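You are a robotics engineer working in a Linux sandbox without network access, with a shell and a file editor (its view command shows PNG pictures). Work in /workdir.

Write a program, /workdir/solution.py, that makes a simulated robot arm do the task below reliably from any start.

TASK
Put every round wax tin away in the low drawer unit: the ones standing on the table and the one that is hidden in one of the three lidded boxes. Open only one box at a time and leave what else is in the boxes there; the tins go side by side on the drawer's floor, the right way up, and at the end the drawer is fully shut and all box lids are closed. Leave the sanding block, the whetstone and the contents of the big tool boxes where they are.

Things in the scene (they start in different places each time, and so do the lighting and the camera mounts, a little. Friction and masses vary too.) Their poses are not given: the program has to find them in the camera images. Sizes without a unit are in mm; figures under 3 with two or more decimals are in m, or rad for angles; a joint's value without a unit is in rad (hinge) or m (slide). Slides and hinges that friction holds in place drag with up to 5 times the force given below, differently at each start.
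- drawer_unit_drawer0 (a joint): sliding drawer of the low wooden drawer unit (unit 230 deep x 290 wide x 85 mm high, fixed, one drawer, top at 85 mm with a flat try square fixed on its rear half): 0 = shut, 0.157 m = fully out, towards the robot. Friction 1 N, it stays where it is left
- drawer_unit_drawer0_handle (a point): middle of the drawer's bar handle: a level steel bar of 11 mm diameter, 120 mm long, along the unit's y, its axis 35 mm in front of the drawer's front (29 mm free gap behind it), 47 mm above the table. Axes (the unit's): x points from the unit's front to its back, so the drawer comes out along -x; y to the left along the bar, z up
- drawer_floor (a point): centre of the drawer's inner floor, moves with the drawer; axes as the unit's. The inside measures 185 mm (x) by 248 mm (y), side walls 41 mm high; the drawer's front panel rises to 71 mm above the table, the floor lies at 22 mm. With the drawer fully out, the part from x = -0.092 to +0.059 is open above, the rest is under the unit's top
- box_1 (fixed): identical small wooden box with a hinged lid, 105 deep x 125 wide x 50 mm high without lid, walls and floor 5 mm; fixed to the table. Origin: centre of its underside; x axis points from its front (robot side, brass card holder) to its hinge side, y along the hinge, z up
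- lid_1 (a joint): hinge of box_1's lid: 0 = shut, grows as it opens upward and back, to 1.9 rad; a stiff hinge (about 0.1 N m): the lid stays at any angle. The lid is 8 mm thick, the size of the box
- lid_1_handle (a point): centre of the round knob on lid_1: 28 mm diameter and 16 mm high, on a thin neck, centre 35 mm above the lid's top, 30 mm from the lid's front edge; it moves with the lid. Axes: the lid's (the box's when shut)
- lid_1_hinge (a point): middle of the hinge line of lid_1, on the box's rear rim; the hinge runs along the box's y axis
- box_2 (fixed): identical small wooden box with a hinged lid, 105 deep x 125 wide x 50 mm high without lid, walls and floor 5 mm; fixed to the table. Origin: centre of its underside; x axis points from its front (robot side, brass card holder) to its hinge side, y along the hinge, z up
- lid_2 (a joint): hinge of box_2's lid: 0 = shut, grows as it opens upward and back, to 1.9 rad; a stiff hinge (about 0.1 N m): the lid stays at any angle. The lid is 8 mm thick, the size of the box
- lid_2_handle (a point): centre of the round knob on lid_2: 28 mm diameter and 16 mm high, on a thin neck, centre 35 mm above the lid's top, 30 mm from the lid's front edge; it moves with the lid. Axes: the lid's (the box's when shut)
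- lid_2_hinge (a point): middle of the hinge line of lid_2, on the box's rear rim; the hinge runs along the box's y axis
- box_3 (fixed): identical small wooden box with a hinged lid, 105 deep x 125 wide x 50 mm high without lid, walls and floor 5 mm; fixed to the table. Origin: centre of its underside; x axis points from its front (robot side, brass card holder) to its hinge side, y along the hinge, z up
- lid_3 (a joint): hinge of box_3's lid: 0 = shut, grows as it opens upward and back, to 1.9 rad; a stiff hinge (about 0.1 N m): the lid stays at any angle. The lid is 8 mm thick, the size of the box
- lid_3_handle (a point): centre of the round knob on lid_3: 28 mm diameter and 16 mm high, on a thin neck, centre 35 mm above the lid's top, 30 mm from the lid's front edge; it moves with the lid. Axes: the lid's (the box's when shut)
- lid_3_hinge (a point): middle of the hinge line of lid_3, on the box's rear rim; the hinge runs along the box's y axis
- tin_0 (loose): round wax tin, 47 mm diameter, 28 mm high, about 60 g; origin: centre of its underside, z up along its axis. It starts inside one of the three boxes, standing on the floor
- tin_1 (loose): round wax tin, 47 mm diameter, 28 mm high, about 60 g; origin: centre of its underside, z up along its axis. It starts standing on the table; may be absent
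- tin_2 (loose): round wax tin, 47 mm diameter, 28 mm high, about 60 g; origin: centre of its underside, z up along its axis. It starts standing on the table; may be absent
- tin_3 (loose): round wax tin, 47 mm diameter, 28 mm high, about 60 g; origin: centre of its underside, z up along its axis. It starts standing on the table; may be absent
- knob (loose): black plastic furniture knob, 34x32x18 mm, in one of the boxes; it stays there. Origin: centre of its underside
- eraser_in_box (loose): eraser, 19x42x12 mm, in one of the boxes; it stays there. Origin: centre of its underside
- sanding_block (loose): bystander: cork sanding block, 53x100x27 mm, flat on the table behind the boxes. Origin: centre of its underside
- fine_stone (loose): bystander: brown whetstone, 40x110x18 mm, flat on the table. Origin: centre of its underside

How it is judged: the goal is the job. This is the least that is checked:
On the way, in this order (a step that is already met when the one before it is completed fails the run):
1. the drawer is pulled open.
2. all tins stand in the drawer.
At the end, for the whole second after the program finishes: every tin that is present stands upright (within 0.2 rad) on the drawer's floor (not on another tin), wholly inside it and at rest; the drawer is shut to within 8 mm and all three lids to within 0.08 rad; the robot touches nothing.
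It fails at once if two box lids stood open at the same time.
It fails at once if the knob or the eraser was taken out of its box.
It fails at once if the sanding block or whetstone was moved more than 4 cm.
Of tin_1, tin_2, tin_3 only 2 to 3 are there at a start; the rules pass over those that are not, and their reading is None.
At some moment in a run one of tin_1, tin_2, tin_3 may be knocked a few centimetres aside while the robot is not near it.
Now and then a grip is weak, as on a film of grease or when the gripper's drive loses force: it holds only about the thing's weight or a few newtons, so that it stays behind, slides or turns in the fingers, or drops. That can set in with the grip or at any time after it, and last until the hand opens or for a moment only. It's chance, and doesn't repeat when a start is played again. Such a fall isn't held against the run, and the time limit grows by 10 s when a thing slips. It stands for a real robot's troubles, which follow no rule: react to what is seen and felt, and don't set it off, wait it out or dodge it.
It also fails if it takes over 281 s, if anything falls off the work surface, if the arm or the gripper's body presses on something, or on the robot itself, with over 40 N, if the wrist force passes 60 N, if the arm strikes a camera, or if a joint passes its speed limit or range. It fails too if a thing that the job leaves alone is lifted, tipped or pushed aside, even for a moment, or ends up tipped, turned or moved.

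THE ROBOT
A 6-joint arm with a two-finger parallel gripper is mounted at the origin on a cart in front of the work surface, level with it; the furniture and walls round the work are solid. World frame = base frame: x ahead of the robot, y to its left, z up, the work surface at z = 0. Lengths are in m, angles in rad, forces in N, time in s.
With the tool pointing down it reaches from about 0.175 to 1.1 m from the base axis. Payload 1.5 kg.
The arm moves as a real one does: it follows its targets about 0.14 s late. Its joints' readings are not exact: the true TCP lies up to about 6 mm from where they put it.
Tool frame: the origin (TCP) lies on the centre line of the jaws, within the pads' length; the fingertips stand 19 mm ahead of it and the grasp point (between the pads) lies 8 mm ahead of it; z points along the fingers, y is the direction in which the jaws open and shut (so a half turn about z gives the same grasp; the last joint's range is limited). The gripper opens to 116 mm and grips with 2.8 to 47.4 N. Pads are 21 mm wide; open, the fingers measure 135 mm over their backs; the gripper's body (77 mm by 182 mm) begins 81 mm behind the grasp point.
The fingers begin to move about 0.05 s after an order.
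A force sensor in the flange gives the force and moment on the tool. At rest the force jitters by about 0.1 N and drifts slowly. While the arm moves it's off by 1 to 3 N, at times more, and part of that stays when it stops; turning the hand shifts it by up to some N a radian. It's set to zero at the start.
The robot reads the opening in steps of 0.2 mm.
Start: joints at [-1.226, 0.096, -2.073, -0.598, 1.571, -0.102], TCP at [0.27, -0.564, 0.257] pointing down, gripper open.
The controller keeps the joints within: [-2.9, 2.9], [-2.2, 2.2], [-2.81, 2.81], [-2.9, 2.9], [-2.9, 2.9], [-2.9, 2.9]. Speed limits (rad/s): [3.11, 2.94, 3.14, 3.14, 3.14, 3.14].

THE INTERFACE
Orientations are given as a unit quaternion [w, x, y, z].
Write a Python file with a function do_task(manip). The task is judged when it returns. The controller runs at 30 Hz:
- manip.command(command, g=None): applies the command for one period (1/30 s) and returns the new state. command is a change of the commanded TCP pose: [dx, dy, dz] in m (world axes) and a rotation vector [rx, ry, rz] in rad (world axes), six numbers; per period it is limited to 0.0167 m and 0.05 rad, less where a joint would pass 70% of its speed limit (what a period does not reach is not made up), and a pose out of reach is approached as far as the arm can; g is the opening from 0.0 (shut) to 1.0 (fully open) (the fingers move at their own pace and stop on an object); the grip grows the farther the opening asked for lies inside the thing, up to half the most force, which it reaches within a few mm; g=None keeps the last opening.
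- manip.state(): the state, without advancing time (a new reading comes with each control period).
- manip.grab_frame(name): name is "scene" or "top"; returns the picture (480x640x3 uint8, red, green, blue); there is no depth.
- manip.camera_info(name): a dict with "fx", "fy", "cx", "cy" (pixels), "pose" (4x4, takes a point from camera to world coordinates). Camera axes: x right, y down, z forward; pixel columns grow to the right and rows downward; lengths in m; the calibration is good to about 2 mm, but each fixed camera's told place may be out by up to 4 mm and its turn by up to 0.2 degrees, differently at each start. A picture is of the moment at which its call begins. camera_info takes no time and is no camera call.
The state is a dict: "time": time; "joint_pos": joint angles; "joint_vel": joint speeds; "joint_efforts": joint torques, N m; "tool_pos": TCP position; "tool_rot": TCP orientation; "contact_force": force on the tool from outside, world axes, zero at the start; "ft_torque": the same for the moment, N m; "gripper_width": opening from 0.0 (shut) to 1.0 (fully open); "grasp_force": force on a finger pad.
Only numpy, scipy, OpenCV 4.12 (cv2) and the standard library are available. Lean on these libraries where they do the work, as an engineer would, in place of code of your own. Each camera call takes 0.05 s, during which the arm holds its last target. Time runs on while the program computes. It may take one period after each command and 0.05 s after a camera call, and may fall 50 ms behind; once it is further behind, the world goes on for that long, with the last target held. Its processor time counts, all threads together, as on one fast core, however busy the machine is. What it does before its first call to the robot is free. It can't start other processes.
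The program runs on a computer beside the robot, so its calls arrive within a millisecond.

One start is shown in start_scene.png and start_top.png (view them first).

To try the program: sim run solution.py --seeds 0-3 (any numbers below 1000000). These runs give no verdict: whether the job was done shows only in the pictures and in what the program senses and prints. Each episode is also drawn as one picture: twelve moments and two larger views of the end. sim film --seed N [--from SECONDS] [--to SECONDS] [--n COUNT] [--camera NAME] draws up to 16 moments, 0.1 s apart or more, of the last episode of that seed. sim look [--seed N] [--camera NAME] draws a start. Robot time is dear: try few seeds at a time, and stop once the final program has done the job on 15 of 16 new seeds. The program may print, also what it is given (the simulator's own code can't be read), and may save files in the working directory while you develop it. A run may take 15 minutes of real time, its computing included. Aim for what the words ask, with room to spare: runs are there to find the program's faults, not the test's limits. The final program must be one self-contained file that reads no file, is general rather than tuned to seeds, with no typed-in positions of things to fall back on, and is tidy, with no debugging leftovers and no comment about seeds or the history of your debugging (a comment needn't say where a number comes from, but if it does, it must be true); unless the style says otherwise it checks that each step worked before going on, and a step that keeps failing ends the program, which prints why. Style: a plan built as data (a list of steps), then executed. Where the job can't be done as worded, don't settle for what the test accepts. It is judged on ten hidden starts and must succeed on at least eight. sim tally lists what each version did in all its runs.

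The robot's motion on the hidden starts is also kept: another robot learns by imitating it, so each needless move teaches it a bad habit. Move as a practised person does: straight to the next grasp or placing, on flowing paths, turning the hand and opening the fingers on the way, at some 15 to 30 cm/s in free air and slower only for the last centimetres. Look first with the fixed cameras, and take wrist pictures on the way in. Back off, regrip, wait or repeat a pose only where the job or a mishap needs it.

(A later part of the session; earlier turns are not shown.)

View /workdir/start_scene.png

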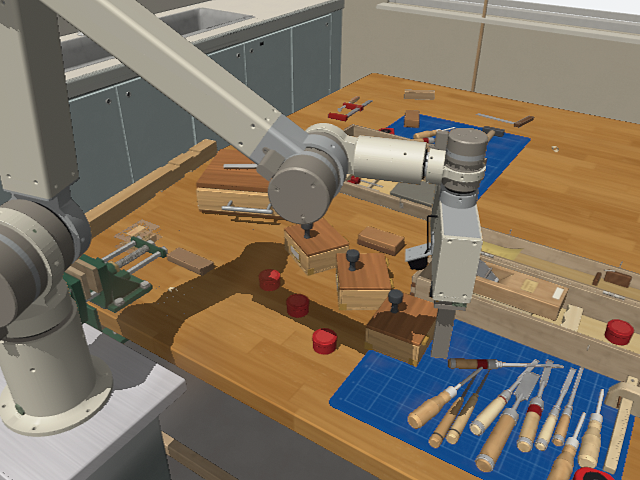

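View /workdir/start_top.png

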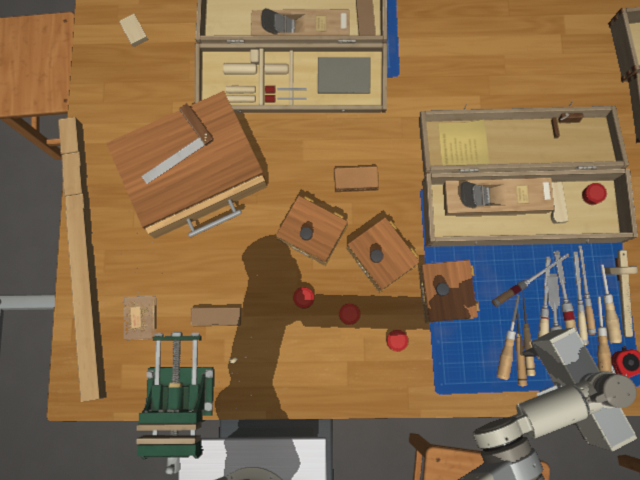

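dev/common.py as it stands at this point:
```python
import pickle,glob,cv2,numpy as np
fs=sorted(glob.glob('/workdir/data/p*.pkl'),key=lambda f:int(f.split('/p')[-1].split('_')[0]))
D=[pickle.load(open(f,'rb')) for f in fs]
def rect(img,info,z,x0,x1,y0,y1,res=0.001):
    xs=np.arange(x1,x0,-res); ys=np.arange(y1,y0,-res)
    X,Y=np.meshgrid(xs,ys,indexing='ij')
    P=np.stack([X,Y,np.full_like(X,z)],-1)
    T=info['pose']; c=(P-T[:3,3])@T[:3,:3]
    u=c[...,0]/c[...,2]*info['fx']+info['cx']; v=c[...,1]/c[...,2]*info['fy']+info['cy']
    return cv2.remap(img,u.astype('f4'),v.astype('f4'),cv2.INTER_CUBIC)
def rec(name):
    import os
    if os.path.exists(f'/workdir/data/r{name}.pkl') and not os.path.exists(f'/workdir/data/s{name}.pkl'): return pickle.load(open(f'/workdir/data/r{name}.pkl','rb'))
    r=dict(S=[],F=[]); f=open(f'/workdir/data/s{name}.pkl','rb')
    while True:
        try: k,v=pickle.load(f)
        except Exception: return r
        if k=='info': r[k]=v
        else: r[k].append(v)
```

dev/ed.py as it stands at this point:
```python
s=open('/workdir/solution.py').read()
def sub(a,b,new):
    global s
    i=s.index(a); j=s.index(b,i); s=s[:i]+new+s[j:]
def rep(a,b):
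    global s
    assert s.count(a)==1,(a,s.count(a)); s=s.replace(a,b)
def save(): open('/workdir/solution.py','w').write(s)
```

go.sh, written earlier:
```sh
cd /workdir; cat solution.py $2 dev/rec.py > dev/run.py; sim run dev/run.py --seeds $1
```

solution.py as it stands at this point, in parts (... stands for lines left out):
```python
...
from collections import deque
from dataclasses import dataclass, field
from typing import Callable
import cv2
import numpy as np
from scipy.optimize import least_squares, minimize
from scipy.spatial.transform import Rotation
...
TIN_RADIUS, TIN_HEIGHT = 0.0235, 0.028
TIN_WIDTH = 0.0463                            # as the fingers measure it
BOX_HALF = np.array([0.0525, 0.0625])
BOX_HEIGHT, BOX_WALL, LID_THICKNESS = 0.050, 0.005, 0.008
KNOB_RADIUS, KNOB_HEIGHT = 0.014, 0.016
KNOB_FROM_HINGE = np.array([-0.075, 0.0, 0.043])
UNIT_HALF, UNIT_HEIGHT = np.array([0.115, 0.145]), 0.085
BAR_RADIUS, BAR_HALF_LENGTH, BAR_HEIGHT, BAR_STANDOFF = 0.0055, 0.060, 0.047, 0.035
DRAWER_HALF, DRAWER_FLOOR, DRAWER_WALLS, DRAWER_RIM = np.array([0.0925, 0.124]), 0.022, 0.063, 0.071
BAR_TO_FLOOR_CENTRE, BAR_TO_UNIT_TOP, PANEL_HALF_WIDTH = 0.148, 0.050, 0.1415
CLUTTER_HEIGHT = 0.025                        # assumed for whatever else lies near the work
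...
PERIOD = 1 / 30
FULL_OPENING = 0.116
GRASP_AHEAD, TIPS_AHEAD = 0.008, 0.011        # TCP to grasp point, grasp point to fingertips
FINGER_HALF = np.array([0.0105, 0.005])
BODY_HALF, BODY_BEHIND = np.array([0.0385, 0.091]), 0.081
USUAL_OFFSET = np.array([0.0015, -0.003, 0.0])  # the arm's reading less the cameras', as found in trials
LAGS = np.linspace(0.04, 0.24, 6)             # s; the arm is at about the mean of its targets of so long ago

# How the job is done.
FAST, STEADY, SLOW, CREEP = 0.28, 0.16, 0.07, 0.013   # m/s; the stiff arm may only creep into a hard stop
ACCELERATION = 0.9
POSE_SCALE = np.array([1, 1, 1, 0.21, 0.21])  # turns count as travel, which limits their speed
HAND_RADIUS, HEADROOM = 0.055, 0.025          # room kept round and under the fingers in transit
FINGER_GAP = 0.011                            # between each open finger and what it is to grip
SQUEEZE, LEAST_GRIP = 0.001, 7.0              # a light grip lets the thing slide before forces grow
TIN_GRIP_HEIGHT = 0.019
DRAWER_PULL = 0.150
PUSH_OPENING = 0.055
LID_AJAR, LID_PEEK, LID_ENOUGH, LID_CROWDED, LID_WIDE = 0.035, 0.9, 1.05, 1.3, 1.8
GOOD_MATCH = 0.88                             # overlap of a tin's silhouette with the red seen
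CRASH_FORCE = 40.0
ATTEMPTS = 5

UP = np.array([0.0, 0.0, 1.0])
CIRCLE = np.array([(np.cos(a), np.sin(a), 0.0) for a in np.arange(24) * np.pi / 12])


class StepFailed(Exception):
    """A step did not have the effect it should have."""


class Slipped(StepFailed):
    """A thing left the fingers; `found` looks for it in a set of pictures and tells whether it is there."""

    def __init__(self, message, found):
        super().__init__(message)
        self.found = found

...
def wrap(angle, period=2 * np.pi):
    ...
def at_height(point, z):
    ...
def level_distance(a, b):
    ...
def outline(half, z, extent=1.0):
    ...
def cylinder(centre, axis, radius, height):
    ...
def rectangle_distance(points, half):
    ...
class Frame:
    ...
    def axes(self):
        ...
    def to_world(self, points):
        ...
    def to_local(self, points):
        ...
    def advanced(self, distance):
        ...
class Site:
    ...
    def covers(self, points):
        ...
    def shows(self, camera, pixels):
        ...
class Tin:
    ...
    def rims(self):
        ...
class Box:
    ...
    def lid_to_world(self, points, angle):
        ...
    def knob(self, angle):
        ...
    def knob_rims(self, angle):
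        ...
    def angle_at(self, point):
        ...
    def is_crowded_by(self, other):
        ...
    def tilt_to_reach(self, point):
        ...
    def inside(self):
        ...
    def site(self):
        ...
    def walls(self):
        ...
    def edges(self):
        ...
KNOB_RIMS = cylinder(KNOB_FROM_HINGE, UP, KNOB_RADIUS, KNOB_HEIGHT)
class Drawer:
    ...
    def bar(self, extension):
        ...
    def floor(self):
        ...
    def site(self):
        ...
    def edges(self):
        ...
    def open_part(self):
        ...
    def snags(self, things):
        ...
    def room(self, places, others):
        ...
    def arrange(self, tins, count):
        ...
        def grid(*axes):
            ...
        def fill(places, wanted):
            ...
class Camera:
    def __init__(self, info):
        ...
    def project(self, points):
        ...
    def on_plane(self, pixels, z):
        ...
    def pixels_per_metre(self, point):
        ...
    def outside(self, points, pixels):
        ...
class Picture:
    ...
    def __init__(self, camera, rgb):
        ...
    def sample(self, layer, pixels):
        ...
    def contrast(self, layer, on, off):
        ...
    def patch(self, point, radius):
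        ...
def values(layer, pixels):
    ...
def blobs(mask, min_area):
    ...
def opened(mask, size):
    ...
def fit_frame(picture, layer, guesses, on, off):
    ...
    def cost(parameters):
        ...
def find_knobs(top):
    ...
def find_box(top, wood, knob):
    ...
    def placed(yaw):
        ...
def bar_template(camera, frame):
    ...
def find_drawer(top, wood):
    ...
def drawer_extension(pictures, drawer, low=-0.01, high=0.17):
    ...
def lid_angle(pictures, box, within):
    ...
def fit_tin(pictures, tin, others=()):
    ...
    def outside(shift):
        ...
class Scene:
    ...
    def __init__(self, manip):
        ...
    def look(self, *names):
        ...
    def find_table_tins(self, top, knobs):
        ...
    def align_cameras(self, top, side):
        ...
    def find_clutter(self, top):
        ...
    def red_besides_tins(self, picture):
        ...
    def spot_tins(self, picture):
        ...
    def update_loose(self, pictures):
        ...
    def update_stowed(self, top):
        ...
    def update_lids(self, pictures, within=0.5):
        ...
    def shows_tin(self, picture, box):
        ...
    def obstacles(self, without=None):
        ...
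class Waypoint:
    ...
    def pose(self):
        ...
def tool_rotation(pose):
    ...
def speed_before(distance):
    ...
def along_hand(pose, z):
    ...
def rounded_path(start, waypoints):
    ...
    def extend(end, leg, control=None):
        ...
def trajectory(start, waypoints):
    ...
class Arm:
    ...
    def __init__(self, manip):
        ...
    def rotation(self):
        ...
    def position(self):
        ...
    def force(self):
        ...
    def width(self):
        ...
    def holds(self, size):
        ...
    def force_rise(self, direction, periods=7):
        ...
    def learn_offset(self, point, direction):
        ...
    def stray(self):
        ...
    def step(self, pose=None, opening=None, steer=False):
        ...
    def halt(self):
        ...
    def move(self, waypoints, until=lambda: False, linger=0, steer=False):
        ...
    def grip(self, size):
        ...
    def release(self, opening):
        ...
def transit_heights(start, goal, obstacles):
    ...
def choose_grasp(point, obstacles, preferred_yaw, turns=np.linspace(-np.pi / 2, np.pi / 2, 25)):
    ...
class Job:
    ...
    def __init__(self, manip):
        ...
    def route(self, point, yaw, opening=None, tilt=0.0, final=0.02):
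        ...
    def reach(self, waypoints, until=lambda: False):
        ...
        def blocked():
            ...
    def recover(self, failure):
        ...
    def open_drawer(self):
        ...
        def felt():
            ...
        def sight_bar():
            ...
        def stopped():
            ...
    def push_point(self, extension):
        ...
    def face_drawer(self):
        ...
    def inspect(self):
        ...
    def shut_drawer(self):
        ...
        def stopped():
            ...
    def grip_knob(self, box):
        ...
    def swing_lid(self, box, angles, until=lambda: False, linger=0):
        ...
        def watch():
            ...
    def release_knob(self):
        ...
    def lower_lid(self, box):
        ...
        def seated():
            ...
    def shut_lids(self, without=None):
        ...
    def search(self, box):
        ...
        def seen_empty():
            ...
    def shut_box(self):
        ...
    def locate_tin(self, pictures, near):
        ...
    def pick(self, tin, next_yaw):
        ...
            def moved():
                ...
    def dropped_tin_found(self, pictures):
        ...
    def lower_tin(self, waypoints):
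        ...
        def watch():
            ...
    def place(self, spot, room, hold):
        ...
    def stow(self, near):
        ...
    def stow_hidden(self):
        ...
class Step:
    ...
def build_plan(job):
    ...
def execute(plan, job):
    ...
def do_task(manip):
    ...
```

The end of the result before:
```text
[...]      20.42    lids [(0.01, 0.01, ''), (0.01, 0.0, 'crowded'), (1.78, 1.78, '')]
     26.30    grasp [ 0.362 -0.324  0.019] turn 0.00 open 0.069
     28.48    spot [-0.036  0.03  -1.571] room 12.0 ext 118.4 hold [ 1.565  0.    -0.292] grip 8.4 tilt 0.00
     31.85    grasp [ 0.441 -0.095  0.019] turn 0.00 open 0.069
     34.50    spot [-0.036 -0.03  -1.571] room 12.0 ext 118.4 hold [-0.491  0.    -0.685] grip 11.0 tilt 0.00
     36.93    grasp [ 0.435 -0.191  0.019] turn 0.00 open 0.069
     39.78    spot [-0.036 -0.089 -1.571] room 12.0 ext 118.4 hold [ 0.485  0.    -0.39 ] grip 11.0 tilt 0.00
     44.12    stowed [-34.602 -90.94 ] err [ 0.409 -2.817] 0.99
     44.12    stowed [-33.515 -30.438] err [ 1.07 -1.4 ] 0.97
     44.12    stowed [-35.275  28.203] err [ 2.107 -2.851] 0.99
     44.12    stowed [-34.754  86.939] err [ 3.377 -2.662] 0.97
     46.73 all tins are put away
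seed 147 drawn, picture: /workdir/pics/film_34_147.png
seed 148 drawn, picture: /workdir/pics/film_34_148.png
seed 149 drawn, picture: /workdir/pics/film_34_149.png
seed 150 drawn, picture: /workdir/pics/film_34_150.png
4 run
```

```bash
cd /workdir; cat > dev/pk.py <<'E'
from common import *
import sys
for name in sys.argv[1:]:
    S=rec(name)['S']; F=np.array([np.linalg.norm(s['contact_force']) for c,g,s in S])
    print(name,[(round(S[i][2]['time'],1),round(F[i]),round(S[i][2]['tool_pos'][2]*1000),round(S[i][2]['gripper_width']*116)) for i in range(len(F)) if F[i]>24 and F[i]==F[max(0,i-10):i+10].max()])
E
python3 dev/pk.py 87008 95465 95846 90081 08438; sed -n '/^# ---.* moving/,$p' solution.py
```

View /workdir/pics/film_34_148.png

```text
87008 [(8.2, 36, 109, 27), (9.4, 37, 117, 27), (12.4, 32, 115, 27), (14.0, 29, 95, 27), (16.7, 33, 120, 27), (29.2, 26, 130, 27), (29.7, 32, 96, 27)]
95465 [(5.7, 26, 52, 11), (8.5, 32, 112, 27), (9.7, 39, 115, 27), (12.6, 31, 111, 27), (24.1, 29, 131, 27), (24.5, 29, 95, 27)]
95846 [(5.8, 30, 52, 11), (8.7, 35, 102, 27), (9.9, 35, 116, 27), (13.0, 33, 116, 27), (24.8, 28, 96, 27), (41.3, 24, 51, 46), (45.0, 30, 52, 55)]
90081 [(8.0, 36, 112, 27), (9.2, 37, 115, 27), (12.8, 32, 118, 27), (26.1, 32, 95, 27), (46.0, 25, 53, 55)]
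08438 [(5.8, 28, 52, 11), (8.7, 32, 110, 27), (9.9, 31, 118, 27), (13.1, 31, 98, 27), (13.4, 32, 120, 27), (14.5, 31, 122, 27), (17.3, 34, 118, 27), (28.8, 26, 117, 27)]
# ---------------------------------------------------------------- moving

@dataclass
class Waypoint:
    """A pose of the grasp point; speed and opening hold on the way to it."""
    position: np.ndarray
    yaw: float
    speed: float = FAST
    opening: float | None = None
    tilt: float = 0.0
    blend: float = 0.04

    @property
    def pose(self):
        return np.array([*self.position, self.yaw, self.tilt])


def tool_rotation(pose):
    return Rotation.from_euler("ZYX", [pose[3], pose[4], np.pi])


def speed_before(distance):
    """The speed allowed at some distance before a hard stop."""
    return min(CREEP + 5 * max(distance, 0.0), 0.2)


def along_hand(pose, z):
    """The point at height z on the hand's axis."""
    axis = tool_rotation(pose).apply(UP)
    return pose[:3] + axis * (z - pose[2]) / axis[2]


def rounded_path(start, waypoints):
    """Dense points along the waypoints, corners rounded, and the index of the waypoint each leads to."""
    corners = np.array([start] + [w.pose for w in waypoints]) * POSE_SCALE
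    lengths = np.maximum(np.linalg.norm(np.diff(corners, axis=0), axis=1), 1e-9)
    points, legs = [corners[0]], [0]

    def extend(end, leg, control=None):
        begin = points[-1]
        control = (begin + end) / 2 if control is None else control
        count = int(np.linalg.norm(end - begin) / 0.001) + 2
        t = np.linspace(0, 1, count + 1)[1:, None]
        points.extend((1 - t) ** 2 * begin + 2 * t * (1 - t) * control + t ** 2 * end)
        legs.extend([leg] * count)

    for leg, waypoint in enumerate(waypoints[:-1]):
        before, corner, after = corners[leg:leg + 3]
        entry = corner + (before - corner) * min(waypoint.blend / lengths[leg], 0.9 if leg == 0 else 0.5)
        leave = corner + (after - corner) * min(waypoint.blend / lengths[leg + 1], 0.5)
        extend(entry, leg)
        extend((entry + 2 * corner + leave) / 4, leg, (entry + corner) / 2)
        extend(leave, leg + 1, (corner + leave) / 2)
    extend(corners[-1], len(waypoints) - 1)
    points = np.array(points)
    distinct = np.append(True, np.linalg.norm(np.diff(points, axis=0), axis=1) > 1e-6)
    return points[distinct], np.array(legs)[distinct]


def trajectory(start, waypoints):
    """One (pose, waypoint) for each control period, within the speed and acceleration limits."""
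    points, legs = rounded_path(start, waypoints)
    if len(points) < 3:
        return [(waypoints[-1].pose, waypoints[-1])]
    steps = np.linalg.norm(np.diff(points, axis=0), axis=1)
    tangents = np.diff(points, axis=0) / steps[:, None]
    curvature = np.linalg.norm(np.diff(tangents, axis=0), axis=1) / steps[1:]
    squared = np.array([w.speed for w in waypoints])[legs] ** 2
    squared[1:-1] = np.minimum(squared[1:-1], 1.5 * ACCELERATION / (curvature + 1e-9))
    squared[[0, -1]] = 0
    gain = 2 * ACCELERATION * np.append(0, np.cumsum(steps))
    squared = np.minimum.accumulate(squared - gain) + gain
    squared = np.minimum.accumulate((squared + gain)[::-1])[::-1] - gain
    speed = np.sqrt(np.maximum(squared, 1e-8))
    times = np.append(0, np.cumsum(2 * steps / (speed[:-1] + speed[1:])))
    ticks = np.linspace(0, times[-1], int(times[-1] / PERIOD) + 2)[1:]
    poses = np.column_stack([np.interp(ticks, times, column) for column in points.T]) / POSE_SCALE
    return [(pose, waypoints[leg]) for pose, leg in zip(poses, legs[np.searchsorted(times, ticks)])]


class Arm:
    """Drives the grasp point in the cameras' coordinates; a pose is (x, y, z, yaw, tilt)."""

    def __init__(self, manip):
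        self.manip = manip
        self.state = manip.state()
        self.forces = deque([self.force] * 8, maxlen=8)
        self.idle_force = self.force          # the sensor's reading just before the last grip
        self.offset = USUAL_OFFSET.copy()
        self.offset_covariance = np.diag([1.0, 1.0, 0.0]) * 0.003 ** 2
        yaw, tilt, _ = self.rotation.as_euler("ZYX")
        self.target = np.array([*self.position, yaw, tilt])
        self.trim = np.zeros(3)               # added to the target to offset the joints' friction
        self.sent = deque([(self.state["time"], *(self.position + self.offset))], maxlen=12)

    @property
    def rotation(self):
        return Rotation.from_quat(self.state["tool_rot"], scalar_first=True)

    @property
    def position(self):
        return self.state["tool_pos"] + self.rotation.apply(GRASP_AHEAD * UP) - self.offset

    @property
    def force(self):
        return np.array(self.state["contact_force"])

    @property
    def width(self):
        return self.state["gripper_width"] * FULL_OPENING

    def holds(self, size):
        return self.state["grasp_force"] > 0.2 and abs(self.width - size) < 0.004

    def force_rise(self, direction, periods=7):
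        """The rise of the force on the tool over the last few periods; blind to the sensor's drift."""
        return (self.forces[-1] - self.forces[-1 - periods]) @ direction

    def learn_offset(self, point, direction):
        """Take in that, along one direction, the hand is now at a point the cameras have seen."""
        spread = self.offset_covariance @ direction
        gain = spread / (direction @ spread + 0.001 ** 2)
        change = gain * ((self.position - point) @ direction)
        self.offset += change
        self.target[:3] -= change
        self.offset_covariance += np.diag([1.0, 1.0, 0.0]) * 0.0015 ** 2 - np.outer(gain, spread)

    def stray(self):
        """How far, sideways, the arm is from where its lag alone would put it."""
        times, *coordinates = np.array(self.sent).T
        expected = [np.interp(self.state["time"] - LAGS, times, column).mean() for column in coordinates]
        return at_height(self.position + self.offset - expected, 0.0)

    def step(self, pose=None, opening=None, steer=False):
        """Command one period; `steer` corrects for straying and is only for free air."""
        pose = self.target if pose is None else pose
        change = 0.4 * ((-0.7 * self.stray() if steer else 0.0) - self.trim)
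        old, new = tool_rotation(self.target), tool_rotation(pose)
        shift = pose[:3] - self.target[:3] + change + old.apply(GRASP_AHEAD * UP) - new.apply(GRASP_AHEAD * UP)
        g = None if opening is None else float(np.clip(opening / FULL_OPENING, 0, 1))
        self.state = self.manip.command([*shift, *(new * old.inv()).as_rotvec()], g)
        self.target, self.trim = np.array(pose), self.trim + change
        self.sent.append((self.state["time"], *(self.target[:3] + self.trim + self.offset)))
        self.forces.append(self.force)

    def halt(self):
        """Take the target back to where the lagging arm is."""
        goal = np.array([*self.position, *self.target[3:]])
        count = int(np.linalg.norm(goal - self.target) / 0.012) + 1
        for pose in np.linspace(self.target, goal, count + 1)[1:]:
            self.step(pose)

    def move(self, waypoints, until=lambda: False, linger=0, steer=False):
        """Follow the waypoints, then stay `linger` periods; returns True if `until` ended it early."""
        path = trajectory(self.target, waypoints)
        for pose, waypoint in path + path[-1:] * linger:
            self.step(pose, waypoint.opening, steer)
            if until():
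                return True
            if np.linalg.norm(self.force) > CRASH_FORCE:
                self.halt()
                raise StepFailed("the hand ran into something")
        return False

    def grip(self, size):
        """Close lightly on a thing of known size; returns whether it is there."""
        self.idle_force = self.force
        opening, widths = size - SQUEEZE, deque(maxlen=3)
        for count in range(30):
            self.step(opening=opening)
            widths.append(self.width)
            if self.width < size + 0.0006 and self.state["grasp_force"] > LEAST_GRIP:
                break
            if count > 3 and max(widths) - min(widths) < 0.0002:
                if self.state["grasp_force"] > LEAST_GRIP or opening < size - 0.003:
                    break
                opening -= 0.0003
        return self.holds(size)

    def release(self, opening):
        """Start opening the fingers and wait until they are clear of what they held."""
        clear = min(self.width + 0.004, opening - 0.001)
        for _ in range(15):
            self.step(opening=opening)
            if self.width > clear:
                break
        self.forces.extend([self.force] * self.forces.maxlen)


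def transit_heights(start, goal, obstacles):
    """The lowest heights above start and goal between which a straight move clears everything."""
    share = np.linspace(0, 1, 25)
    track = start + share[:, None] * (goal - start)
    obstacles = obstacles[level_distance(obstacles, track[12]) < level_distance(start, goal) / 2 + HAND_RADIUS]
    near = level_distance(track[:, None], obstacles) < HAND_RADIUS
    needed = (near * obstacles[:, 2]).max(1, initial=TIN_HEIGHT) + TIN_GRIP_HEIGHT + HEADROOM
    first = max(needed[0], start[2]) + np.arange(0, 0.15, 0.005)
    last = ((needed[1:] - (1 - share[1:]) * first[:, None]) / share[1:]).max(1)
    last = np.maximum(last, goal[2] + 0.05)
    best = np.argmin(first + last + 0.1 * np.abs(first - last))
    return first[best], last[best]


def choose_grasp(point, obstacles, preferred_yaw, turns=np.linspace(-np.pi / 2, np.pi / 2, 25)):
    """The yaw and opening that leave fingers and body most room round a standing tin."""
    obstacles = obstacles[(level_distance(obstacles, point) < 0.13) & (obstacles[:, 2] > point[2] - TIPS_AHEAD)]
    tall = obstacles[:, 2] > point[2] + BODY_BEHIND - 0.012
    options = []
    for turn in turns:
        local = np.abs(Frame(point[0], point[1], preferred_yaw + turn).to_local(obstacles))
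        body_room = rectangle_distance(local[tall], BODY_HALF).min(initial=np.inf)
        for gap in (FINGER_GAP, 0.009, 0.007, 0.005, 0.003):
            finger = (0, TIN_RADIUS + gap + FINGER_HALF[1], 0)
            room = min(gap, body_room, rectangle_distance(local - finger, FINGER_HALF).min(initial=np.inf))
            options.append((room - 0.002 * abs(turn), preferred_yaw + turn, 2 * (TIN_RADIUS + gap)))
    return max(options)[1:]


# ---------------------------------------------------------------- the job

class Job:
    """The skills that the plan's steps call; each raises StepFailed unless it has seen or felt success."""

    def __init__(self, manip):
        self.scene = Scene(manip)
        self.arm = Arm(manip)
        self.tin_count = len(self.scene.loose) + 1
        self.drawer_out = False
        self.tin_box = None                   # the box in which the hidden tin was seen

    def route(self, point, yaw, opening=None, tilt=0.0, final=0.02):
        """Up, across and down to a point, slowly for the final stretch."""
        start, goal = self.arm.target, Waypoint(point, yaw, SLOW, opening, tilt)
        first, last = transit_heights(start[:3], point, self.scene.obstacles())
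        return [Waypoint(along_hand(start, first), start[3], tilt=start[4]),
                Waypoint(along_hand(goal.pose, last), yaw, FAST, opening, tilt),
                Waypoint(along_hand(goal.pose, min(point[2] + final, last - 0.005)), yaw, FAST, opening, tilt),
                goal]

    def reach(self, waypoints, until=lambda: False):
        """Bring the open hand down to a goal; returns True if `until` ended it early."""
        arm, goal = self.arm, waypoints[-1].position

        def blocked():
            return level_distance(arm.position, goal) < 0.015 and arm.force_rise(UP) > 7

        if not arm.move(waypoints, lambda: blocked() or until(), steer=True):
            return False
        if not blocked():
            return True
        arm.halt()
        if arm.position[2] > goal[2] + 0.008:
            raise StepFailed("the fingers landed on something")
        return False

    def recover(self, failure):
        """Let go and look for what slipped; if that is not enough, step aside and take stock."""
        arm, scene = self.arm, self.scene
        arm.release(min(arm.width + FINGER_GAP, 2 * (TIN_RADIUS + FINGER_GAP)))
        if isinstance(failure, Slipped):
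            arm.move(self.route(arm.target[:3], arm.target[3])[:1], linger=6)
            if failure.found(scene.look()):
                return
        aside = scene.drawer.shut.to_world((-0.26, 0.17, 0.15))
        arm.move(self.route(aside, scene.drawer.shut.yaw - np.pi / 4)[:2], linger=4)
        pictures = scene.look()
        extension = drawer_extension(pictures, scene.drawer)
        if extension is not None:
            scene.drawer.extension = extension
        scene.update_lids(pictures, within=np.pi)
        scene.update_loose(pictures)
        scene.update_stowed(pictures[0])

    # The drawer.

    def open_drawer(self):
        """Pull the drawer out as far as it will come: short of any clutter, or gently up to a box in its way."""
        arm, scene, drawer = self.arm, self.scene, self.scene.drawer
        yaw, inward, width = drawer.shut.yaw - np.pi / 2, drawer.shut.axes[0], 2 * BAR_RADIUS
        start = drawer.extension
        furthest = min([begin - 0.002 for begin, _ in drawer.snags(scene.clutter)] + [DRAWER_PULL])
        snags = drawer.snags([box.walls for box in scene.boxes])
        expected = min([begin for begin, _ in snags] + [furthest])
        sighted = False

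        def felt():
            return -drawer.shut.to_local(arm.position)[0]

        def sight_bar():
            if not arm.holds(width):
                raise StepFailed("the handle is not in the fingers")
            seen = drawer_extension(scene.look("scene"), drawer, felt() - 0.012, felt() + 0.012)
            if seen is not None:
                arm.learn_offset(drawer.bar(seen), inward)

        def stopped():
            nonlocal sighted
            drawer.extension = felt()
            if not sighted and felt() > start + 0.02:
                sighted = True
                sight_bar()
            return arm.force_rise(inward, 3) > (8 if felt() > expected - 0.005 else 25)

        # The fingers close while the pull begins, so they never press the drawer against its stop.
        self.reach(self.route(drawer.bar(start + 0.001) - 0.004 * UP, yaw, width + 2 * FINGER_GAP, final=0.03))
        for _ in range(3):
            arm.step(opening=width - SQUEEZE / 2)
        pull = [Waypoint(drawer.bar(to) - 0.004 * UP, yaw,
                         speed_before(min((begin - to for begin, end in snags if to < end), default=np.inf)))
                for to in np.linspace(start + 0.001, furthest, 50)[1:]]
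        if arm.move(pull, stopped, linger=4):
            arm.halt()
        sight_bar()
        drawer.extension = felt()
        arm.release(width + 2 * FINGER_GAP)
        if drawer.extension < expected - 0.01:
            raise StepFailed("the drawer stuck")
        self.drawer_out = True

    def push_point(self, extension):
        """Where the open hand, turned as it is, touches the front of the bar."""
        drawer, turn = self.scene.drawer, self.arm.target[3] - self.scene.drawer.shut.yaw
        reach = FINGER_HALF[0] * abs(np.cos(turn)) + (PUSH_OPENING / 2 + 2 * FINGER_HALF[1]) * abs(np.sin(turn))
        return drawer.bar(extension + BAR_RADIUS + reach) - 0.003 * UP

    def face_drawer(self):
        start = self.push_point(self.scene.drawer.extension + 0.014)
        if np.linalg.norm(self.arm.target[:3] - start) > 0.01:
            self.reach(self.route(start, self.arm.target[3], PUSH_OPENING))

    def inspect(self):
        """From in front of the drawer, ready to push it, see that nothing is left to do."""
        scene = self.scene
        while len(scene.stowed) < self.tin_count:
            self.stow(self.arm.position)
        self.shut_lids()
        self.face_drawer()
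        top, = scene.look("top")
        scene.update_loose([top])
        scene.update_stowed(top)
        if len(scene.stowed) < self.tin_count:
            raise StepFailed(f"only {len(scene.stowed)} of {self.tin_count} tins stand in the drawer")
        scene.update_lids([top])
        if any(box.angle > LID_AJAR for box in scene.boxes):
            raise StepFailed("a lid stands ajar")

    def shut_drawer(self):
        arm, drawer = self.arm, self.scene.drawer
        self.face_drawer()
        yaw, inward = arm.target[3], drawer.shut.axes[0]

        def stopped():
            remaining = (self.push_point(0) - arm.position) @ inward
            return arm.force_rise(-inward, 4) > (5 if remaining < 0.01 else 15)

        arm.move([Waypoint(self.push_point(to), yaw, min(speed_before(to - 0.002), STEADY))
                  for to in np.linspace(drawer.extension + 0.01, -0.012, 60)], stopped)
        arm.halt()
        clear = arm.target[:3] - 0.02 * inward
        arm.move([Waypoint(clear + 0.015 * UP, yaw), Waypoint(clear - 0.04 * inward + 0.1 * UP, yaw)])
        extension = drawer_extension(self.scene.look(), drawer)
        if extension is None or extension > 0.004:
            raise StepFailed("the drawer is not seen to be shut")
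        drawer.extension = extension

    # The boxes.

    def grip_knob(self, box):
        """Grip lightly along the hinge, so that the knob can turn between the pads; returns a top view."""
        arm, knob = self.arm, box.knob(box.angle)
        self.reach(self.route(knob - 0.003 * UP, box.frame.yaw, 2 * (KNOB_RADIUS + FINGER_GAP)))
        arm.step(opening=2 * KNOB_RADIUS - SQUEEZE)
        top, = self.scene.look("top")
        if not arm.grip(2 * KNOB_RADIUS):
            raise StepFailed("the fingers missed the knob")
        if box.angle < LID_AJAR:
            arm.learn_offset(knob, box.frame.axes[1])
        return top

    def swing_lid(self, box, angles, until=lambda: False, linger=0):
        """Lead the gripped knob round the hinge through (angle, speed) stages."""
        arm, across = self.arm, box.frame.axes[1]
        shift = across * ((arm.position - box.knob(0)) @ across) - 0.003 * UP
        waypoints, begin = [], box.angle_at(arm.target[:3] - shift)
        for end, speed in angles:
            steps = np.linspace(begin, end, int(abs(end - begin) / 0.1) + 2)[1:]
            waypoints += [Waypoint(box.knob(angle) + shift, box.frame.yaw, speed) for angle in steps]
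            begin = end
        contact = deque([True], maxlen=5)

        def watch():
            box.angle = box.angle_at(arm.position - shift)
            contact.append(arm.holds(2 * KNOB_RADIUS))
            if not any(contact):
                arm.halt()
                raise Slipped("the knob slipped from the fingers", lambda pictures: box in self.scene.update_lids(pictures))
            return until()

        return arm.move(waypoints, watch, linger)

    def release_knob(self):
        self.arm.release(2 * (KNOB_RADIUS + FINGER_GAP))

    def lower_lid(self, box):
        """Swing the gripped lid down until it is felt to meet the box."""
        def seated():
            upwards = box.knob(box.angle + 0.001) - box.knob(box.angle)
            return box.angle < 0.12 and (self.arm.force - self.arm.idle_force) @ upwards / np.linalg.norm(upwards) > 12

        felt = self.swing_lid(box, [(min(0.1, box.angle / 2), STEADY), (-0.2, SLOW)], seated, linger=5)
        self.arm.halt()
        if not felt:
            raise Slipped("the lid was not felt to shut", lambda pictures: box in self.scene.update_lids(pictures))
        box.angle = 0.0
        self.release_knob()

    def shut_lids(self, without=None):
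        for box in sorted(self.scene.boxes, key=lambda box: -box.angle):
            if box is not without and box.angle > LID_AJAR:
                self.grip_knob(box)
                self.lower_lid(box)

    def search(self, box):
        """Lift a lid and look in: open it further if the tin is there, shut it again if not."""
        scene = self.scene
        if box.searched and self.tin_box is not box:
            return self.shut_lids()
        self.shut_lids(without=box)
        top = self.grip_knob(box)
        if any((lid_angle([top], other, 0.4) or 0) > LID_AJAR for other in scene.boxes if other is not box):
            raise StepFailed("another lid stands ajar")

        def seen_empty():
            if box.searched or box.angle < LID_PEEK:
                return False
            box.searched = True
            if scene.shows_tin(*scene.look("scene"), box):
                self.tin_box = box
            return self.tin_box is not box

        if self.swing_lid(box, [(LID_CROWDED if box.crowded else LID_WIDE, STEADY)], seen_empty, linger=3):
            self.lower_lid(box)
        elif self.tin_box is box:
            self.release_knob()
        else:
            raise StepFailed("the lid did not open")

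    def shut_box(self):
        pictures = self.scene.look()
        self.scene.update_lids(pictures)
        if self.tin_box.angle > LID_PEEK and self.scene.shows_tin(pictures[1], self.tin_box):
            self.stow_hidden()
        self.shut_lids()

    # The tins.

    def locate_tin(self, pictures, near):
        scene = self.scene
        scene.update_loose(pictures)
        if not scene.loose:
            raise StepFailed("no tin is in sight")
        tin = min(scene.loose, key=lambda rough: level_distance(rough.centre, near))
        fitted, match = fit_tin(pictures, tin, scene.loose + scene.stowed)
        if match < 0.8:
            raise StepFailed("the tin is not seen standing upright")
        tin.centre = fitted.centre
        return tin

    def pick(self, tin, next_yaw):
        """Grip a tin, with a last look on the way down in case it has moved."""
        arm, scene = self.arm, self.scene
        for _ in range(ATTEMPTS):
            point = at_height(tin.centre, tin.site.floor + TIN_GRIP_HEIGHT)
            box = next((box for box in scene.boxes if box.inside.covers(point) and tin.site.rim), None)
            if box:
                yaw, tilt = box.frame.yaw, box.tilt_to_reach(point)
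                _, opening = choose_grasp(point, box.walls, yaw, turns=[0.0])
            else:
                tilt = 0.0
                yaw, opening = choose_grasp(point, scene.obstacles(without=tin), next_yaw)
            pictures = []

            def moved():
                if pictures or tin.site.rim or np.linalg.norm(arm.target[:3] - point) > 0.05:
                    return False
                pictures.extend(scene.look("scene"))
                seen, match = fit_tin(pictures, tin, scene.loose)
                return match < 0.7 or level_distance(seen.centre, tin.centre) > 0.005

            if not self.reach(self.route(point, yaw, opening, tilt), moved):
                break
            arm.halt()
            tin = self.locate_tin(pictures, tin.centre)
        if not arm.grip(TIN_WIDTH):
            raise StepFailed("the fingers missed the tin")
        scene.loose.remove(tin)
        return Frame(0, 0, yaw).to_local(point - arm.position) * (1, 0, 1)

    def dropped_tin_found(self, pictures):
        """Whether all tins that are not in the drawer are in sight."""
        self.scene.update_loose(pictures)
        return len(self.scene.loose) == self.tin_count - len(self.scene.stowed)

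    def lower_tin(self, waypoints):
        """Carry the tin along the waypoints until they end or it meets something."""
        arm, goal = self.arm, waypoints[-1].position
        contact = deque([True], maxlen=3)

        def watch():
            contact.append(arm.holds(TIN_WIDTH))
            descending = level_distance(arm.position, goal) < 0.012 and arm.position[2] < UNIT_HEIGHT + 0.03
            return not any(contact) or (descending and arm.force_rise(UP, 4) > 3.5)

        arm.move(waypoints, watch, linger=4, steer=True)
        arm.halt()
        if not any(contact):
            raise Slipped("the tin slipped from the fingers", self.dropped_tin_found)

    def place(self, spot, room, hold):
        """Set the tin down at a spot (x, y, turn) in the drawer, edging away from whatever it lands on."""
        arm, scene, drawer = self.arm, self.scene, self.scene.drawer
        yaw, tilt = drawer.shut.yaw + spot[2], arm.target[4]
        hold = Frame(0, 0, yaw).to_world(hold)
        point = drawer.floor.to_world((spot[0], spot[1], DRAWER_FLOOR + TIN_GRIP_HEIGHT - 0.001)) - hold
        tight = room < 0.008
        waypoints = self.route(point, yaw, tilt=tilt, final=UNIT_HEIGHT - DRAWER_FLOOR + 0.012 if tight else 0.03)
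        for waypoint in waypoints[1:]:
            waypoint.position = at_height(point, waypoint.position[2])
        for _ in range(ATTEMPTS):
            self.lower_tin(waypoints)
            underside = DRAWER_FLOOR + arm.position[2] - point[2]
            if underside < DRAWER_FLOOR + 0.016:
                break
            edges = scene.obstacles()
            edges = edges[np.abs(edges[:, 2] - underside - 0.004) < 0.007]
            away = at_height(arm.position - min(edges, key=lambda e: level_distance(e, arm.position)), 0)
            point = point + away / np.linalg.norm(away) * np.clip(room, 0.001, 0.003)
            above = arm.position[2] + 0.005
            waypoints = [Waypoint(position, yaw, speed, tilt=tilt) for position, speed in
                         ((at_height(arm.position, above), SLOW), (at_height(point, above), CREEP), (point, SLOW / 2))]
        else:
            raise StepFailed("the tin would not go into the drawer")
        arm.release(TIN_WIDTH + np.clip(room, 0.003, 0.01))
        scene.stowed.append(Tin(at_height(arm.position + hold, DRAWER_FLOOR + TIN_HEIGHT / 2), drawer.site))

    def stow(self, near):
        """Put the loose tin nearest to a point into the drawer."""
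        scene = self.scene
        spots, room = scene.drawer.arrange(scene.stowed, self.tin_count - len(scene.stowed))
        if room < 0:
            raise StepFailed(f"the drawer, which is {scene.drawer.extension * 1000:.0f} mm out, leaves no room for the tin")
        pictures = scene.look()
        scene.update_lids(pictures)
        hold = self.pick(self.locate_tin(pictures, near), scene.drawer.shut.yaw + spots[0][2])
        self.place(spots[0], room, hold)

    def stow_hidden(self):
        if self.tin_box is None:
            raise StepFailed("no tin was seen in any box")
        if self.tin_box.angle < LID_ENOUGH:
            self.search(self.tin_box)
        self.stow(self.tin_box.frame.to_world((0, 0, 0)))


@dataclass
class Step:
    name: str
    action: Callable[[], None]
    done: Callable[[], bool] = lambda: False  # lets a step be passed over, at first or after a mishap


def build_plan(job):
    scene = job.scene
    plan = [Step("open the drawer", job.open_drawer, lambda: job.drawer_out)]
    boxes = sorted(scene.boxes, key=lambda box: (box.crowded, level_distance(box.knob(0), scene.drawer.bar(0))))
    plan += [Step(f"search box {number}", lambda box=box: job.search(box), lambda: job.tin_box is not None)
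             for number, box in enumerate(boxes, 1)]
    plan += [Step("put the hidden tin away", job.stow_hidden, lambda: len(scene.stowed) > 0),
             Step("shut the box", job.shut_box)]
    plan += [Step(f"put tin {count} away", lambda: job.stow(job.arm.position),
                  lambda count=count: len(scene.stowed) >= count)
             for count in range(2, job.tin_count + 1)]
    plan += [Step("inspect the work", job.inspect),
             Step("shut the drawer", job.shut_drawer, lambda: scene.drawer.extension < 0.003)]
    return plan


def execute(plan, job):
    for step in plan:
        for attempt in range(1, ATTEMPTS + 1):
            try:
                if not step.done():
                    step.action()
                    print(f"{step.name}: done")
                break
            except StepFailed as failure:
                print(f"{step.name}: attempt {attempt} failed, {failure}")
                job.recover(failure)
        else:
            raise StepFailed(f"could not {step.name}")


def do_task(manip):
    try:
        job = Job(manip)
        execute(build_plan(job), job)
    except StepFailed as failure:
        print(f"stopped: {failure}")
    else:
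        print("all tins are put away")
```

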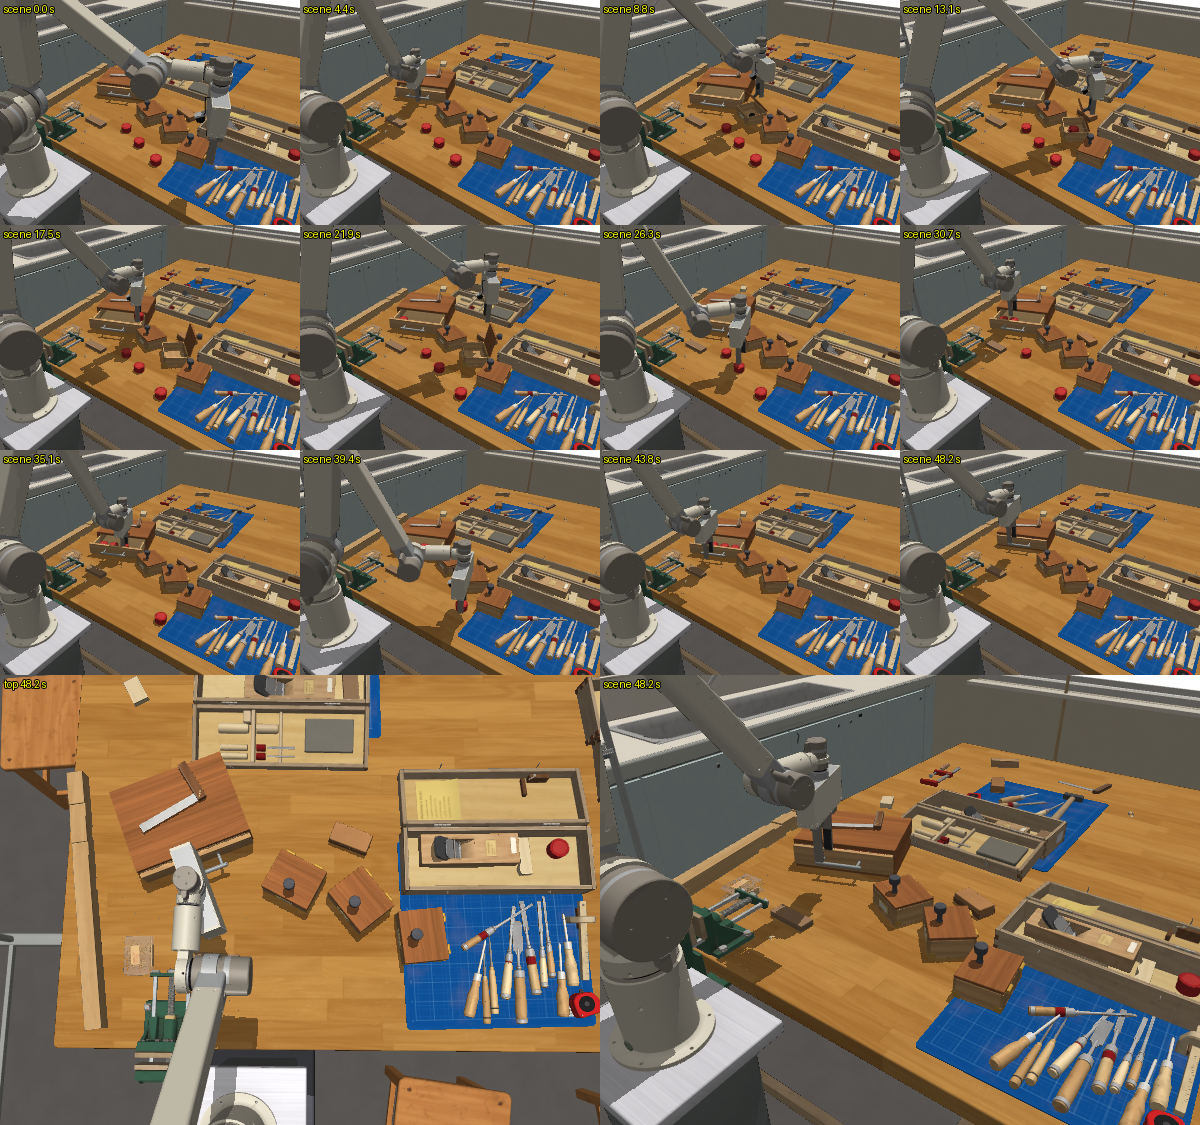

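```bash
cd /workdir/dev; python3 - <<'E'
from ed import *
rep("SQUEEZE, LEAST_GRIP = 0.001, 7.0              #","SQUEEZE, LEAST_GRIP = 0.00085, 7.0            #")
rep("CRASH_FORCE = 40.0","CRASH_FORCE = 45.0")
rep('''        return self.state["grasp_force"] > 0.2 and abs(self.width - size) < 0.004
''','''        kept_apart = self.state["grasp_force"] > 0.3 or self.width > self.opening + 0.0004
        return kept_apart and abs(self.width - size) < 0.004
''')
rep("        self.offset = USUAL","        self.opening = self.width             # as last commanded\n        self.offset = USUAL")
rep('''        g = None if opening is None else float(np.clip(opening / FULL_OPENING, 0, 1))
        self.state = self.manip.command([*shift, *(new * old.inv()).as_rotvec()], g)
''','''        self.opening = self.opening if opening is None else opening
        self.state = self.manip.command([*shift, *(new * old.inv()).as_rotvec()], min(self.opening / FULL_OPENING, 1.0))
''')
sub("        opening, widths = size","        return self.holds(size)",'''        widths = deque(maxlen=3)
        for count in range(30):
            self.step(opening=size - SQUEEZE)
            widths.append(self.width)
            closed = self.width < size + 0.0006 and self.state["grasp_force"] > LEAST_GRIP
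            if closed or (count > 3 and max(widths) - min(widths) < 0.0002):
                break
''')
rep('''CRASH_FORCE:
                self.halt()
''','''CRASH_FORCE:
''')
rep('''            if not any(contact):
                arm.halt()
                raise Slipped("the knob slipped from the fingers", lambda pictures: box in self.scene.update_lids(pictures))
''','''            if not any(contact):
                raise self.lid_lost(box, "the knob slipped from the fingers")
''')
rep('''Slipped("the lid was not felt to shut", lambda pictures: box in self.scene.update_lids(pictures))''','''self.lid_lost(box, "the lid was not felt to shut")''')
rep('''    def swing_lid(''','''    def lid_lost(self, box, message):
        return Slipped(message, lambda pictures: box in self.scene.update_lids(pictures, within=0.8))

    def swing_lid(''')
rep("        arm.release(min(arm.width + FINGER_GAP","        arm.halt()\n        arm.release(min(arm.width + FINGER_GAP")
rep('''            if underside < DRAWER_FLOOR + 0.016:
                break
            edges = scene.obstacles()
            edges = edges[np.abs(edges[:, 2] - underside - 0.004) < 0.007]
            away = at_height(arm.position - min(edges, key=lambda e: level_distance(e, arm.position)), 0)
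''','''            if underside < DRAWER_FLOOR + 0.018:  # the tin may have slid down in the fingers
                break
            edges = scene.obstacles()
            misfit = level_distance(edges, arm.position) + 10 * np.maximum(np.abs(edges[:, 2] - underside - 0.004) - 0.006, 0)
            away = at_height(arm.position - edges[misfit.argmin()], 0)
''')
rep('''        if room < 0:
            raise StepFailed(f"the drawer, which is {scene.drawer.extension * 1000:.0f} mm out, leaves no room for the tin")
''','''        if room < 0:
            raise StepFailed("no room is left in the drawer")
''')
rep('''        self.drawer_out = True
''','''        self.drawer_out = True

    def check_opening(self):
        drawer = self.scene.drawer
        if drawer.arrange([], self.tin_count)[1] < 0:
            raise CannotBeDone(f"the drawer is blocked at {drawer.extension * 1000:.0f} mm, too little to lower a tin into it")
''')
rep('''class Slipped(''','''class CannotBeDone(Exception):
    """Trying again would not help."""


class Slipped(''')
rep('''job.open_drawer, lambda: job.drawer_out)]''','''job.open_drawer, lambda: job.drawer_out),
            Step("check the opening", job.check_opening)]''')
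rep('''            raise StepFailed(f"could not {step.name}")''','''            raise CannotBeDone(f"could not {step.name} in {ATTEMPTS} attempts")''')
rep('''    except StepFailed as failure:
        print(f"stopped''','''    except (StepFailed, CannotBeDone) as failure:
        print(f"stopped''')
save()
E
cd ..; cat > dev/inj.py <<'E'

# dev only: fake slips by overriding the finger command during chosen grips
_step=Arm.step; _J=dict(kind=None,t=0,n={},plan=None)
def _inj(s,pose=None,opening=None,steer=False):
    m=s.manip
    if not hasattr(m,'orig'):
        m.orig=m.command; rng=np.random.default_rng(int(m.name[-9:-4])+SALT)
        def cmd(c,g=None):
            w=g*116; kind='tin' if 45<w<46 else 'knob' if 27<w<27.5 else 'bar' if 10<w<11 else None
            if kind!=_J['kind']:
                _J.update(kind=kind,t=0,plan=None)
                if kind and sum(_J['n'].values())<5 and not _J.get('last') and rng.random()<PROB[kind]:
                    _J['plan']=rng.uniform(*dict(tin=(0.3,2.6),knob=(0.4,2.0),bar=(0.3,1.0))[kind])
                if kind: _J['last']=False
            _J['t']+=1/30
            if _J['plan'] and _J['t']>_J['plan']:
                if not _J['last']: _J['last']=True; _J['n'][kind]=_J['n'].get(kind,0)+1; _J['t0']=_J['t']; print('   INJECT',kind,m.m.state()['tool_pos'])
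                if _J['t']-_J['t0']<dict(tin=0.2,knob=0.35,bar=0.3)[kind]: g=g+dict(tin=2,knob=1.1,bar=25)[kind]/116
            return m.orig(c,g)
        m.command=cmd
    _step(s,pose,opening,steer)
Arm.step=_inj
E
(cat dev/log.py; echo "SALT=0; PROB=dict(tin=0.6,knob=0.5,bar=0.5)"; cat dev/inj.py) > dev/li.py; bash dev/go.sh 7-10 dev/li.py | grep -v -e resid -e spot -e snags
```

```text
seed 7: ran (53.63 s, 0.15 s of it while the program computed)
  peaks (forces smoothed over 0.04 s; joint_speed as a share of its limit): {'wrist_N': 29.56, 'joint_speed': 0.37}
  printed:
      0.00 /workdir/data/s71574.pkl
      5.38    ext 135.7
      5.38 open the drawer: done
      5.38 check the opening: done
     10.02 search box 1: done
     13.52    INJECT knob [ 0.563 -0.302  0.126]
     14.22 search box 2: done
     17.68 search box 3: done
     17.68    lids [(0.0, 0.0, ''), (0.0, 0.0, ''), (1.77, None, '')]
     17.68    grasp [ 0.438 -0.428  0.024] turn 0.00 open 0.069
     23.95 put the hidden tin away: done
     23.95    lids [(0.0, 0.0, ''), (0.0, 0.0, ''), (1.77, 1.69, '')]
     29.80    INJECT knob [ 0.438 -0.412  0.087]
     29.83 shut the box: attempt 1 failed, the lid was not felt to shut
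     30.73 shut the box: done
     30.73    grasp [ 0.335 -0.297  0.019] turn 0.00 open 0.069
     36.48 put tin 2 away: done
     36.48    grasp [ 0.451 -0.095  0.019] turn 0.00 open 0.069
     41.27    INJECT tin [0.604 0.093 0.059]
     41.60 put tin 3 away: done
     41.60    grasp [ 0.347 -0.22   0.019] turn 0.00 open 0.069
     47.55 put tin 4 away: done
     49.32    stowed [-28.647 -88.709] err [-0.908 -1.765] 0.98
     49.32    stowed [-27.196 -29.559] err [ 0.112 -0.84 ] 0.98
     49.32    stowed [-28.584  30.08 ] err [-0.361 -0.289] 0.99
     49.32    stowed [-27.173  87.032] err [ 0.289 -2.157] 0.98
     49.32 inspect the work: done
     52.13 shut the drawer: done
     52.13 all tins are put away
seed 8: stopped at 25.43 s: the force at the wrist passed 60 N (25.43 s, 0.11 s of it while the program computed)
  peaks (forces smoothed over 0.04 s; joint_speed as a share of its limit): {'wrist_N': 73.51, 'joint_speed': 0.33}
  printed:
      0.00 /workdir/data/s92156.pkl
      4.72    INJECT bar [0.539 0.084 0.052]
      5.19 open the drawer: attempt 1 failed, the handle is not in the fingers
      9.61    ext 148.9
      9.61 open the drawer: done
      9.61 check the opening: done
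     13.21    INJECT knob [ 0.665 -0.163  0.142]
     14.18 search box 1: done
     17.64 search box 2: done
     17.64    lids [(0.0, 0.0, ''), (1.76, None, ''), (0.0, 0.01, '')]
     17.64    grasp [ 0.53  -0.297  0.024] turn 0.00 open 0.069
     20.64    INJECT tin [ 0.531 -0.301  0.134]
     21.18 put the hidden tin away: attempt 1 failed, the tin slipped from the fingers
     21.64    lids [(0.0, 0.0, ''), (1.76, 1.75, ''), (0.01, 0.0, '')]
     21.64    grasp [ 0.501 -0.31   0.024] turn 0.00 open 0.069
     23.88 put the hidden tin away: attempt 2 failed, the tin slipped from the fingers
     24.71    lids [(0.0, 0.0, ''), (1.75, 1.75, ''), (0.0, 0.0, '')]
     24.71    grasp [ 0.506 -0.3    0.024] turn 0.00 open 0.069
seed 9: ran (26.89 s, 0.16 s of it while the program computed)
  peaks (forces smoothed over 0.04 s; joint_speed as a share of its limit): {'wrist_N': 37.69, 'joint_speed': 0.29}
  printed:
      0.00 /workdir/data/s98237.pkl
      4.12 open the drawer: attempt 1 failed, the hand ran into something
      8.89 open the drawer: attempt 2 failed, the hand ran into something
     13.66 open the drawer: attempt 3 failed, the hand ran into something
     18.43 open the drawer: attempt 4 failed, the hand ran into something
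     23.19 open the drawer: attempt 5 failed, the hand ran into something
     25.39 stopped: could not open the drawer in 5 attempts
seed 10: ran (48.83 s, 0.28 s of it while the program computed)
  peaks (forces smoothed over 0.04 s; joint_speed as a share of its limit): {'wrist_N': 36.76, 'joint_speed': 0.37}
  printed:
      0.00 /workdir/data/s05329.pkl
      6.66    ext 148.0
      6.66 open the drawer: done
      6.66 check the opening: done
      9.21    INJECT knob [ 0.586 -0.138  0.099]
      9.81 search box 1: attempt 1 failed, the knob slipped from the fingers
     10.74    lids [(0.86, 0.06, ''), (0.0, 0.0, ''), (0.0, 0.0, '')]
     14.21 search box 1: done
     17.61 search box 2: done
     17.61    lids [(0.0, 0.01, ''), (1.77, None, ''), (0.0, 0.02, '')]
     17.61    grasp [ 0.546 -0.276  0.024] turn 0.00 open 0.069
     20.07 put the hidden tin away: attempt 1 failed, the fingers missed the tin
     22.84    lids [(0.01, 0.01, ''), (1.77, 1.78, ''), (0.02, 0.0, '')]
     22.84    lids [(0.01, 0.01, ''), (1.78, 1.78, ''), (0.0, 0.0, '')]
     22.84    grasp [ 0.547 -0.275  0.024] turn 0.00 open 0.065
     26.18 put the hidden tin away: attempt 2 failed, the fingers missed the tin
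     28.94    lids [(0.01, 0.01, ''), (1.78, 1.78, ''), (0.0, 0.0, '')]
     28.94    lids [(0.01, 0.01, ''), (1.78, 1.78, ''), (0.0, 0.0, '')]
     28.94    grasp [ 0.547 -0.275  0.024] turn 0.00 open 0.065
     32.27 put the hidden tin away: attempt 3 failed, the fingers missed the tin
     35.04    lids [(0.01, 0.01, ''), (1.78, 1.78, ''), (0.0, 0.0, '')]
     35.04    lids [(0.01, 0.01, ''), (1.78, 1.78, ''), (0.0, 0.0, '')]
     35.04    grasp [ 0.547 -0.275  0.024] turn 0.00 open 0.065
     38.46 put the hidden tin away: attempt 4 failed, the fingers missed the tin
     41.23    lids [(0.01, 0.01, ''), (1.78, 1.78, ''), (0.0, 0.0, '')]
     41.23    lids [(0.01, 0.01, ''), (1.78, 1.78, ''), (0.0, 0.0, '')]
     41.23    grasp [ 0.547 -0.275  0.024] turn 0.00 open 0.065
     44.56 put the hidden tin away: attempt 5 failed, the fingers missed the tin
     47.33    lids [(0.01, 0.01, ''), (1.78, 1.78, ''), (0.0, 0.0, '')]
     47.33 stopped: could not put the hidden tin away in 5 attempts
seed 7 drawn, picture: /workdir/pics/film_38_7.png
seed 8 drawn, picture: /workdir/pics/film_38_8.png
seed 9 drawn, picture: /workdir/pics/film_38_9.png
seed 10 drawn, picture: /workdir/pics/film_38_10.png
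4 run
```

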